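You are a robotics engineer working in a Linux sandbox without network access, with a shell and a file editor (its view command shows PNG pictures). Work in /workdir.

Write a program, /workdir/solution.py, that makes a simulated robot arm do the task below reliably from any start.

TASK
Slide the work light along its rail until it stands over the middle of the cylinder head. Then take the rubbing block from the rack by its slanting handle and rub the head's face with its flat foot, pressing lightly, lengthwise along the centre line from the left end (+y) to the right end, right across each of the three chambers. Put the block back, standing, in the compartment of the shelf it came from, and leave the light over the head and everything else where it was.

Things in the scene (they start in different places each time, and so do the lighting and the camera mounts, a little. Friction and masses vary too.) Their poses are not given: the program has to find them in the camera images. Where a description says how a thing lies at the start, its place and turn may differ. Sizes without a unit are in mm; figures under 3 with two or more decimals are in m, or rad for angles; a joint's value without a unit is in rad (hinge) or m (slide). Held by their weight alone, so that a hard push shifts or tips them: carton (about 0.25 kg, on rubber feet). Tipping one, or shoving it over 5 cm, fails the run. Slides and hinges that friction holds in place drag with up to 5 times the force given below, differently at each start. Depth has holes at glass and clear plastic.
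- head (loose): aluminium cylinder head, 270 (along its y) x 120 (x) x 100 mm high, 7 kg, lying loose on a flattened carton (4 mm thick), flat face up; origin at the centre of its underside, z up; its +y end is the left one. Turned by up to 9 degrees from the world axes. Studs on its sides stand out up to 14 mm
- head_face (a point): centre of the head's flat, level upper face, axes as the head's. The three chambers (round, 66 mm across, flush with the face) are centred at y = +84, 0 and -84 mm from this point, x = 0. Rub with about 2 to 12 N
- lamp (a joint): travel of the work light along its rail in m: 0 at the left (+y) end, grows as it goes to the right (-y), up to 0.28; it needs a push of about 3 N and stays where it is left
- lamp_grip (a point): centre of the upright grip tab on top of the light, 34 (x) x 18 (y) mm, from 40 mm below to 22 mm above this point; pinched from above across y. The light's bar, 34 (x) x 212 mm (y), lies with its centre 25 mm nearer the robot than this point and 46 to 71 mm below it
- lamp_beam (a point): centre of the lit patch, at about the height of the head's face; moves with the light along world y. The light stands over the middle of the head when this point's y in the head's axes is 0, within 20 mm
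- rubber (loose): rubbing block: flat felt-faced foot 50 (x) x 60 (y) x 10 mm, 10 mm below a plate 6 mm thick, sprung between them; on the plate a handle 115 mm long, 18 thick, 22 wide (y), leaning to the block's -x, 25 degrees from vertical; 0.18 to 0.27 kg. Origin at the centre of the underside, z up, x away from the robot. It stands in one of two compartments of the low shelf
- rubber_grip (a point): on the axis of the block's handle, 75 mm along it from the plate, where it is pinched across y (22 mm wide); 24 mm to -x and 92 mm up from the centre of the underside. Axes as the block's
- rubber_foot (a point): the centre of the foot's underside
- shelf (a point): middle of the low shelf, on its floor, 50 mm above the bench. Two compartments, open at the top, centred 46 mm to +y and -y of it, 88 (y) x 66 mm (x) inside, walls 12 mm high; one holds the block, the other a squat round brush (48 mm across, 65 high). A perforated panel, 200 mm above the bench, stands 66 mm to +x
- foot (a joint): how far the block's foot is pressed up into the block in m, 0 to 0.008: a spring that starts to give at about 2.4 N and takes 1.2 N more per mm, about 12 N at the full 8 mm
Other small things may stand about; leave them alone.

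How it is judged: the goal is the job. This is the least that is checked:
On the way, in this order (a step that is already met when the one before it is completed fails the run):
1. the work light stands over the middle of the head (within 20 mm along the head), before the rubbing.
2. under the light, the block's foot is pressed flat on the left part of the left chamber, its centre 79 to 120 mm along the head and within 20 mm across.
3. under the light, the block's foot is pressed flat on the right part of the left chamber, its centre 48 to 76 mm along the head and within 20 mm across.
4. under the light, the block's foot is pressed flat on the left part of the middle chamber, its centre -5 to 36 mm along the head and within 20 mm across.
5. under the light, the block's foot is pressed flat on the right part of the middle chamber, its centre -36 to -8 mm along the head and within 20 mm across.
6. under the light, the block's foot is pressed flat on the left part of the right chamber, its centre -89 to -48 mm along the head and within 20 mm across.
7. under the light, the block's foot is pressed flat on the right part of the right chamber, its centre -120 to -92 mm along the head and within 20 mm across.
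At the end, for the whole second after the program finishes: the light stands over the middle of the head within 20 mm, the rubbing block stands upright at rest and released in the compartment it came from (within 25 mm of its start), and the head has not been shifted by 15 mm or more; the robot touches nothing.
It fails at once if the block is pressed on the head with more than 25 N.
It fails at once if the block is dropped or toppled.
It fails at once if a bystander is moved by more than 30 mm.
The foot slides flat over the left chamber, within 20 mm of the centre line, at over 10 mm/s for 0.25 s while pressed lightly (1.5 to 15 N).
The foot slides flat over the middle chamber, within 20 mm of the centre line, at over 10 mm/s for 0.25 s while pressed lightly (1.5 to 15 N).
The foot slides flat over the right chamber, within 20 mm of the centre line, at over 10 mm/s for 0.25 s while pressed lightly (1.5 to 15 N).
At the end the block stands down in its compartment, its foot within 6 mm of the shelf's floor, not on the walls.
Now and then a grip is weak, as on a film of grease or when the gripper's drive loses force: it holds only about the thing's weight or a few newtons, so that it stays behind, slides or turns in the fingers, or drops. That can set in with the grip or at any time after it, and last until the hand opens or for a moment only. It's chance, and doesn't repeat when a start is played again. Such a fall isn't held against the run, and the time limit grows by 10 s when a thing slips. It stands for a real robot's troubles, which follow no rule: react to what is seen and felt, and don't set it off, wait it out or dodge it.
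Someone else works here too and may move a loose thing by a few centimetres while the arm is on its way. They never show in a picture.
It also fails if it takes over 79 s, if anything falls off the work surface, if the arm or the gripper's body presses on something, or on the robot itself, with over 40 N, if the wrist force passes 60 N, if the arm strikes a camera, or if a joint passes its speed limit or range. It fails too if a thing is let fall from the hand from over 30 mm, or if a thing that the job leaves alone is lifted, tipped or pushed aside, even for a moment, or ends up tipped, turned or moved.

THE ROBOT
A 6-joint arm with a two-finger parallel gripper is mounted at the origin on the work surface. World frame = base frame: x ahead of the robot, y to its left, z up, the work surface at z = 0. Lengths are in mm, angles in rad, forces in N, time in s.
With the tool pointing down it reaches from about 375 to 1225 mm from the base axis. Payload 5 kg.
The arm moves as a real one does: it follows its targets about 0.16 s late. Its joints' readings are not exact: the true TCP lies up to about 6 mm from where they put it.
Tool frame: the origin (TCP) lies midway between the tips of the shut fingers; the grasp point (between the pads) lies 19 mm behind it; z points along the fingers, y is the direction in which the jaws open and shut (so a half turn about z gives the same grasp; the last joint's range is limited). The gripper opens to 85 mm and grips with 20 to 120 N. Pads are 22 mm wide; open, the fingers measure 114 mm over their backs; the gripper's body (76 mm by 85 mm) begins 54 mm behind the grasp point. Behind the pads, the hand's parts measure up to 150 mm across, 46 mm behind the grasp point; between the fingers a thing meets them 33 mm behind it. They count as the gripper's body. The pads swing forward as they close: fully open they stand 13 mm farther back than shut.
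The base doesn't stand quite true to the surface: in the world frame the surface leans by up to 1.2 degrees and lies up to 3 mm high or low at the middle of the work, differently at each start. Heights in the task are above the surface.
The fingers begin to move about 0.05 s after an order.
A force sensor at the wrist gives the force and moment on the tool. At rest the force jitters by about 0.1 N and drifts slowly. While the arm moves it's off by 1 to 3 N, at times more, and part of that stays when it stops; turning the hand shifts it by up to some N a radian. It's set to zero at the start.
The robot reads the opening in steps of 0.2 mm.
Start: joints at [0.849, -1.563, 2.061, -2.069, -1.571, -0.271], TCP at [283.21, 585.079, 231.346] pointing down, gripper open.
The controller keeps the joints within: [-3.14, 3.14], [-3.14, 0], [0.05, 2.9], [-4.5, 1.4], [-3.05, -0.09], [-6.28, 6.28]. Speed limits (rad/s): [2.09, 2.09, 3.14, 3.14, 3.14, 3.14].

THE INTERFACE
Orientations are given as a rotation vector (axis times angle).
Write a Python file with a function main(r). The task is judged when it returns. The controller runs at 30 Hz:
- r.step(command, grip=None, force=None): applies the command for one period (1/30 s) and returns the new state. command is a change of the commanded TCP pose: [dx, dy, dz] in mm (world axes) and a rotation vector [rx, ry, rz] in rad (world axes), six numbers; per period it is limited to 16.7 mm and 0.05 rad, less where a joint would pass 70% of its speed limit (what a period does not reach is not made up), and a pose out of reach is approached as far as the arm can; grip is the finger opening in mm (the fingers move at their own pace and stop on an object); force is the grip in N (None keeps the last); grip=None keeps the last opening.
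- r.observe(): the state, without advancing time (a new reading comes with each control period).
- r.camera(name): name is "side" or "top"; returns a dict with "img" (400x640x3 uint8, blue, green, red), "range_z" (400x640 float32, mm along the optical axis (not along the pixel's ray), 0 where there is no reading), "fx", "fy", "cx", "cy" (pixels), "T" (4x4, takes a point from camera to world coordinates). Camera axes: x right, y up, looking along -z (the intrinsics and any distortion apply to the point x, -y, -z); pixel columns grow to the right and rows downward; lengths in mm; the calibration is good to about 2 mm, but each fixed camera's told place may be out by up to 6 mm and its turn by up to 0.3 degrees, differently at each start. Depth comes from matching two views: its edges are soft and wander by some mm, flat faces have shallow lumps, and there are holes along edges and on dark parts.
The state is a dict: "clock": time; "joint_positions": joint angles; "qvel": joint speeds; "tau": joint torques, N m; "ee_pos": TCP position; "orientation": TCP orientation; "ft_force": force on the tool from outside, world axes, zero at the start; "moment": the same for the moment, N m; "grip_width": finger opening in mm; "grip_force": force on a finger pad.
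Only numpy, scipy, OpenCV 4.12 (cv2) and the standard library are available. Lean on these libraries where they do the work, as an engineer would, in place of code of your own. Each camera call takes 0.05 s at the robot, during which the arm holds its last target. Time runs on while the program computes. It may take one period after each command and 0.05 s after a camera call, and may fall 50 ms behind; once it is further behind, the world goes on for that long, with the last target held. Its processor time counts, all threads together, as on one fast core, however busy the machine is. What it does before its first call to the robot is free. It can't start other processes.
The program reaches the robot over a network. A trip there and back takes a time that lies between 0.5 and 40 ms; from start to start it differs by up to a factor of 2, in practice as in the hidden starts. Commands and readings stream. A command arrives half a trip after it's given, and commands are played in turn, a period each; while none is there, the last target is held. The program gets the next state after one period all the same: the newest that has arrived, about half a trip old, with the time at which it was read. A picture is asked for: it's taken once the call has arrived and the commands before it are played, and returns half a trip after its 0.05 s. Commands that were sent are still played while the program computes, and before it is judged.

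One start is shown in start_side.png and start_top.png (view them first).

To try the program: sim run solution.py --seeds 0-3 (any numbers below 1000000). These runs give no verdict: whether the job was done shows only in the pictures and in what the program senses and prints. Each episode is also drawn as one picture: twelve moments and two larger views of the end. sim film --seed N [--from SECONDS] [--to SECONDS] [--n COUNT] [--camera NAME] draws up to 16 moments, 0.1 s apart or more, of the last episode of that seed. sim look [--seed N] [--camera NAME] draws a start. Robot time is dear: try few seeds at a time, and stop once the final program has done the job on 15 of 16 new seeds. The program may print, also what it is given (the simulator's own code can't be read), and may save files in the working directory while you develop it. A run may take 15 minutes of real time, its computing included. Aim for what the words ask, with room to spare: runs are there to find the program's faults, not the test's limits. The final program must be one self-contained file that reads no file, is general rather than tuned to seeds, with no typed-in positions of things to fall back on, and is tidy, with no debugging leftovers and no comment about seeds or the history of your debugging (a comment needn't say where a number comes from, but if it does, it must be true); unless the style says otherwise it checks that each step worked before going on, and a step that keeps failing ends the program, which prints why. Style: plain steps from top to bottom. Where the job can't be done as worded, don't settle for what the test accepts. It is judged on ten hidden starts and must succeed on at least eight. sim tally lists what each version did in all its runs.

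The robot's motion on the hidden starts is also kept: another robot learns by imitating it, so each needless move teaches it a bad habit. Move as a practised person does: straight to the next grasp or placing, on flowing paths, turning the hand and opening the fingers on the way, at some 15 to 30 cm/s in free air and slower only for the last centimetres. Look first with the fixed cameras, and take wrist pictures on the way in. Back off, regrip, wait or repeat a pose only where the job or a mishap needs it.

View /workdir/start_side.png

View /workdir/start_top.png

```bash
cd /workdir; ls -la; sim --help; sim run --help; sim look --help; sim film --help; nproc; python3 -c "import matplotlib; print(matplotlib.__version__)"
```

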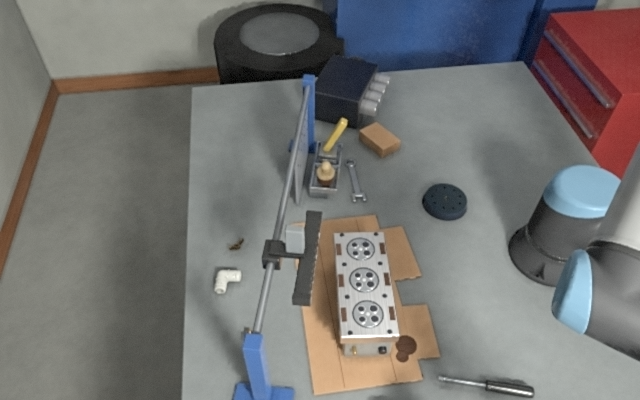

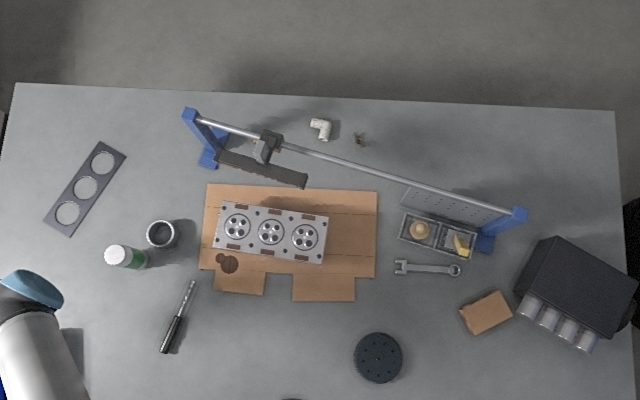

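```text
total 636
drwxr-xr-x  3 agent agent   4096 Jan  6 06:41 .
drwxr-xr-x 23 root  root    4096 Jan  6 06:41 ..
drwxr-xr-x  2 agent agent   4096 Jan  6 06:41 pics
-rw-r--r--  1 agent agent 323169 Jan  1  1970 start_side.png
-rw-r--r--  1 agent agent 313539 Jan  1  1970 start_top.png
usage: sim [-h] {run,look,film,tally} ...

positional arguments:
  {run,look,film,tally}

options:
  -h, --help            show this help message and exit
usage: sim run [-h] [--seeds SEEDS] [--film] program

positional arguments:
  program

options:
  -h, --help     show this help message and exit
  --seeds SEEDS
  --film
usage: sim look [-h] [--seed SEED] [--camera CAMERA]

options:
  -h, --help       show this help message and exit
  --seed SEED
  --camera CAMERA
usage: sim film [-h] [--seed SEED] [--from START] [--to STOP] [--n N]
                [--camera CAMERA]

options:
  -h, --help       show this help message and exit
  --seed SEED
  --from START
  --to STOP
  --n N
  --camera CAMERA
4
Traceback (most recent call last):
  File "<string>", line 1, in <module>
    import matplotlib; print(matplotlib.__version__)
    ^^^^^^^^^^^^^^^^^
ModuleNotFoundError: No module named 'matplotlib'
```

```bash
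cd /workdir; mkdir -p data; cat > cap.py <<'E'
import numpy as np, pickle, time, os, glob
def main(r):
    s=r.observe(); print(s)
    d={'s':s}
    for n in ('top','side'):
        d[n]=[r.camera(n) for _ in range(3)]
    k=len(glob.glob('data/c*.pkl'))
    import hashlib
    h=hashlib.md5(d['top'][0]['T'].tobytes()).hexdigest()[:6]
    print(h, {k:v for k,v in d['top'][0].items() if k not in('img','range_z')})
    pickle.dump(d,open(f'data/c_{h}.pkl','wb'))
E
time sim run cap.py --seeds 0-7; ls data pics; sim tally
```

```text
seed 0: ran (1.75 s)
  peaks (forces smoothed over 0.04 s; joint_speed as a share of its limit): {'wrist_N': 0.04, 'joint_speed': 0.0}
  printed:
    {'clock': 0.0, 'joint_positions': array([ 0.8489892 , -1.56330589,  2.06122075, -2.06879601, -1.57080064,
           -0.2710284 ]), 'qvel': array([ 0.00112838, -0.00055145, -0.00222579, -0.00096382, -0.00120759,
           -0.00037074]), 'tau': array([-5.96359196e-02, -4.30016835e+01, -4.11251558e+01, -4.09000969e+00,
           -2.32376117e-02,  2.45883108e-03]), 'ee_pos': array([283.20759026, 585.06633593, 231.33645897]), 'orientation': array([-2.66169877e+00, -1.66878343e+00, -1.29649723e-04]), 'ft_force': array([0., 0., 0.]), 'moment': array([-5.58619361e-05, -7.85995288e-04,  4.75456724e-04]), 'grip_force': 0.0, 'grip_width': 85.32000000000001}
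    4ce944 {'fx': 493.32500894791986, 'fy': 493.32500894791986, 'cx': 332.99753301462664, 'cy': 195.64821980528617, 'T': array([[-2.45354336e-02,  9.75326476e-01, -2.19399811e-01,
             3.34484013e+02],
           [-9.99609887e-01, -2.68647658e-02, -7.63927472e-03,
            -1.03302325e+02],
           [-1.33449114e-02,  2.19126787e-01,  9.75605127e-01,
             1.30277962e+03],
           [ 0.00000000e+00,  0.00000000e+00,  0.00000000e+00,
             1.00000000e+00]])}
seed 1: ran (1.75 s)
  peaks (forces smoothed over 0.04 s; joint_speed as a share of its limit): {'wrist_N': 0.03, 'joint_speed': 0.0}
  printed:
    {'clock': 0.0, 'joint_positions': array([ 0.84900234, -1.56329382,  2.06120231, -2.0688091 , -1.57079669,
           -0.27099325]), 'qvel': array([-0.00042281,  0.00045217, -0.00198246, -0.0002574 ,  0.00209599,
            0.00179922]), 'tau': array([-9.07567395e-01, -4.15294053e+01, -4.15681766e+01, -4.12994738e+00,
           -2.51921926e-02,  5.62632096e-03]), 'ee_pos': array([283.20880318, 585.08191036, 231.34193587]), 'orientation': array([-2.66170922e+00, -1.66874918e+00, -1.57180883e-04]), 'ft_force': array([0., 0., 0.]), 'moment': array([0.00911013, 0.00607307, 0.0034328 ]), 'grip_force': 0.0, 'grip_width': 85.32000000000001}
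    ba1d20 {'fx': 493.32500894791986, 'fy': 493.32500894791986, 'cx': 332.99753301462664, 'cy': 195.64821980528617, 'T': array([[-3.91125819e-02,  9.76665522e-01, -2.11174485e-01,
             3.38450993e+02],
           [-9.99202475e-01, -3.99280723e-02,  4.02591326e-04,
            -7.67761037e+01],
           [-8.03859306e-03,  2.11021815e-01,  9.77448298e-01,
             1.32526151e+03],
           [ 0.00000000e+00,  0.00000000e+00,  0.00000000e+00,
             1.00000000e+00]])}
seed 2: ran (1.77 s)
  peaks (forces smoothed over 0.04 s; joint_speed as a share of its limit): {'wrist_N': 0.03, 'joint_speed': 0.0}
  printed:
    {'clock': 0.0, 'joint_positions': array([ 0.84902012, -1.56329323,  2.06121085, -2.0687972 , -1.57081108,
           -0.27098273]), 'qvel': array([-0.00079702, -0.00094416,  0.00143587,  0.00063877,  0.00118682,
           -0.00161456]), 'tau': array([ 1.39007914e-01, -4.33580133e+01, -4.10197295e+01, -4.08047135e+00,
           -2.05618803e-02, -4.43074218e-03]), 'ee_pos': array([283.19609878, 585.07801199, 231.33482757]), 'orientation': array([-2.66171993e+00, -1.66876935e+00, -1.31954028e-04]), 'ft_force': array([0., 0., 0.]), 'moment': array([-0.00013985,  0.0013235 ,  0.00099805]), 'grip_force': 0.0, 'grip_width': 85.32000000000001}
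    5b96bb {'fx': 493.32500894791986, 'fy': 493.32500894791986, 'cx': 332.99753301462664, 'cy': 195.64821980528617, 'T': array([[-9.84477275e-02,  9.69072744e-01, -2.26287564e-01,
             3.23291784e+02],
           [-9.95075830e-01, -9.84889762e-02,  1.11361475e-02,
            -7.96697430e+01],
           [-1.14950935e-02,  2.26269614e-01,  9.73996881e-01,
             1.32521708e+03],
           [ 0.00000000e+00,  0.00000000e+00,  0.00000000e+00,
             1.00000000e+00]])}
seed 3: ran (1.7 s)
  peaks (forces smoothed over 0.04 s; joint_speed as a share of its limit): {'wrist_N': 0.04, 'joint_speed': 0.0}
  printed:
    {'clock': 0.0, 'joint_positions': array([ 0.84900729, -1.56329562,  2.06119751, -2.0687986 , -1.57077911,
           -0.27100054]), 'qvel': array([-0.00074024,  0.00127343,  0.00075525,  0.00096412,  0.00106612,
           -0.00163627]), 'tau': array([ 1.04201828e+00, -4.37051650e+01, -4.09108974e+01, -4.06328944e+00,
            1.86166333e-02, -7.96300619e-04]), 'ee_pos': array([283.20179661, 585.08635294, 231.34478728]), 'orientation': array([-2.66168567e+00, -1.66875711e+00, -1.43437333e-04]), 'ft_force': array([0., 0., 0.]), 'moment': array([-0.0071719 ,  0.00112332,  0.00546732]), 'grip_force': 0.0, 'grip_width': 85.32000000000001}
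    f27ed3 {'fx': 493.32500894791986, 'fy': 493.32500894791986, 'cx': 332.99753301462664, 'cy': 195.64821980528617, 'T': array([[ 2.31581984e-02,  9.76860222e-01, -2.12621272e-01,
             3.14706984e+02],
           [-9.99670322e-01,  2.02681677e-02, -1.57622840e-02,
            -8.56917830e+01],
           [-1.10881047e-02,  2.12916202e-01,  9.77007546e-01,
             1.32013957e+03],
           [ 0.00000000e+00,  0.00000000e+00,  0.00000000e+00,
             1.00000000e+00]])}
seed 4: ran (1.7 s)
  peaks (forces smoothed over 0.04 s; joint_speed as a share of its limit): {'wrist_N': 0.03, 'joint_speed': 0.0}
  printed:
    {'clock': 0.0, 'joint_positions': array([ 0.8490054 , -1.56329331,  2.06120686, -2.06878781, -1.57079423,
           -0.27100139]), 'qvel': array([-9.06596442e-05,  5.94392581e-04,  6.99454236e-04, -2.20243370e-03,
            6.71555772e-04,  5.20851369e-04]), 'tau': array([-6.40514515e-01, -4.16428005e+01, -4.15446235e+01, -4.12626851e+00,
           -2.59884097e-02, -3.28956933e-03]), 'ee_pos': array([283.20072453, 585.07671223, 231.33623307]), 'orientation': array([-2.66170424e+00, -1.66876684e+00, -1.16413989e-04]), 'ft_force': array([0., 0., 0.]), 'moment': array([ 0.00127224, -0.00237951,  0.01113494]), 'grip_force': 0.0, 'grip_width': 85.32000000000001}
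    9d2aaf {'fx': 493.32500894791986, 'fy': 493.32500894791986, 'cx': 332.99753301462664, 'cy': 195.64821980528617, 'T': array([[ 8.35428133e-02,  9.72734742e-01, -2.16350920e-01,
             3.33190360e+02],
           [-9.96482690e-01,  8.29744670e-02, -1.17254900e-02,
            -8.66445099e+01],
           [ 6.54581076e-03,  2.16569527e-01,  9.76245252e-01,
             1.33061829e+03],
           [ 0.00000000e+00,  0.00000000e+00,  0.00000000e+00,
             1.00000000e+00]])}
seed 5: ran (1.72 s)
  peaks (forces smoothed over 0.04 s; joint_speed as a share of its limit): {'wrist_N': 0.04, 'joint_speed': 0.0}
  printed:
    {'clock': 0.0, 'joint_positions': array([ 0.84900821, -1.56330718,  2.06120368, -2.068819  , -1.57079139,
           -0.27101801]), 'qvel': array([ 6.12370443e-04,  2.27981820e-03, -1.25556166e-03, -1.66933433e-03,
            4.51666738e-06,  2.56443852e-05]), 'tau': array([-8.16702164e-02, -4.33654684e+01, -4.10252256e+01, -4.07495530e+00,
           -3.81976646e-02,  2.93039983e-03]), 'ee_pos': array([283.20516026, 585.08565911, 231.35063999]), 'orientation': array([-2.66167407e+00, -1.66878394e+00, -1.87768339e-04]), 'ft_force': array([0., 0., 0.]), 'moment': array([-0.01071617, -0.00376899, -0.00091424]), 'grip_force': 0.0, 'grip_width': 85.32000000000001}
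    454b3b {'fx': 493.32500894791986, 'fy': 493.32500894791986, 'cx': 332.99753301462664, 'cy': 195.64821980528617, 'T': array([[-1.02422881e-01,  9.71091440e-01, -2.15617644e-01,
             3.26966245e+02],
           [-9.94539251e-01, -1.04332328e-01,  2.53849765e-03,
            -8.89306021e+01],
           [-2.00307774e-02,  2.14700210e-01,  9.76474571e-01,
             1.31158817e+03],
           [ 0.00000000e+00,  0.00000000e+00,  0.00000000e+00,
             1.00000000e+00]])}
seed 6: ran (1.77 s)
  peaks (forces smoothed over 0.04 s; joint_speed as a share of its limit): {'wrist_N': 0.03, 'joint_speed': 0.0}
  printed:
    {'clock': 0.0, 'joint_positions': array([ 0.84898802, -1.56330943,  2.06120319, -2.06880434, -1.57081566,
           -0.27098521]), 'qvel': array([-1.26295172e-03,  2.10769838e-03,  2.61057685e-05, -1.06193942e-03,
           -5.12828259e-04,  4.43042813e-04]), 'tau': array([-7.99321110e-01, -4.19110359e+01, -4.14603838e+01, -4.11256405e+00,
           -2.81853143e-02,  2.77392574e-03]), 'ee_pos': array([283.2195512 , 585.07222305, 231.35059276]), 'orientation': array([-2.66174087e+00, -1.66872758e+00, -1.80684250e-04]), 'ft_force': array([0., 0., 0.]), 'moment': array([ 0.00132545, -0.00717143,  0.00494496]), 'grip_force': 0.0, 'grip_width': 85.32000000000001}
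    8abb66 {'fx': 493.32500894791986, 'fy': 493.32500894791986, 'cx': 332.99753301462664, 'cy': 195.64821980528617, 'T': array([[ 2.45525390e-02,  9.81453089e-01, -1.90123661e-01,
             3.72427813e+02],
           [-9.99695351e-01,  2.45847912e-02, -2.18931104e-03,
            -9.69651885e+01],
           [ 2.52544442e-03,  1.90119493e-01,  9.81757710e-01,
             1.32012522e+03],
           [ 0.00000000e+00,  0.00000000e+00,  0.00000000e+00,
             1.00000000e+00]])}
seed 7: ran (1.71 s)
  peaks (forces smoothed over 0.04 s; joint_speed as a share of its limit): {'wrist_N': 0.03, 'joint_speed': 0.0}
  printed:
    {'clock': 0.0, 'joint_positions': array([ 0.84899278, -1.56329265,  2.06120035, -2.06882388, -1.57079381,
           -0.27101356]), 'qvel': array([-1.01768688e-03,  2.20793286e-06,  4.67984201e-05,  3.99659655e-04,
            1.30958823e-03, -1.07655281e-03]), 'tau': array([ 4.45855759e-01, -4.37693436e+01, -4.08934679e+01, -4.05433095e+00,
           -1.93678855e-02, -8.47350311e-03]), 'ee_pos': array([283.21736943, 585.08384173, 231.34419356]), 'orientation': array([-2.66169415e+00, -1.66875967e+00, -1.79323131e-04]), 'ft_force': array([0., 0., 0.]), 'moment': array([ 0.00845099, -0.00294566, -0.00780283]), 'grip_force': 0.0, 'grip_width': 85.32000000000001}
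    920c0f {'fx': 493.32500894791986, 'fy': 493.32500894791986, 'cx': 332.99753301462664, 'cy': 195.64821980528617, 'T': array([[ 1.04084974e-01,  9.64879040e-01, -2.41194435e-01,
             3.01100676e+02],
           [-9.94538294e-01,  9.90876354e-02, -3.27905972e-02,
            -1.08841959e+02],
           [-7.73957368e-03,  2.43290111e-01,  9.69922688e-01,
             1.30386289e+03],
           [ 0.00000000e+00,  0.00000000e+00,  0.00000000e+00,
             1.00000000e+00]])}
8 run
data:
c_454b3b.pkl
c_4ce944.pkl
c_5b96bb.pkl
c_8abb66.pkl
c_920c0f.pkl
c_9d2aaf.pkl
c_ba1d20.pkl
c_f27ed3.pkl

pics:
version 1, cap.py: 8 runs, on seeds 0-7; peak wrist force 0 N, highest fall 0 mm, largest shift of a thing to be left alone 0 mm
The program as it stands hasn't run.

real	0m10.417s
user	0m0.024s
sys	0m0.004s
```

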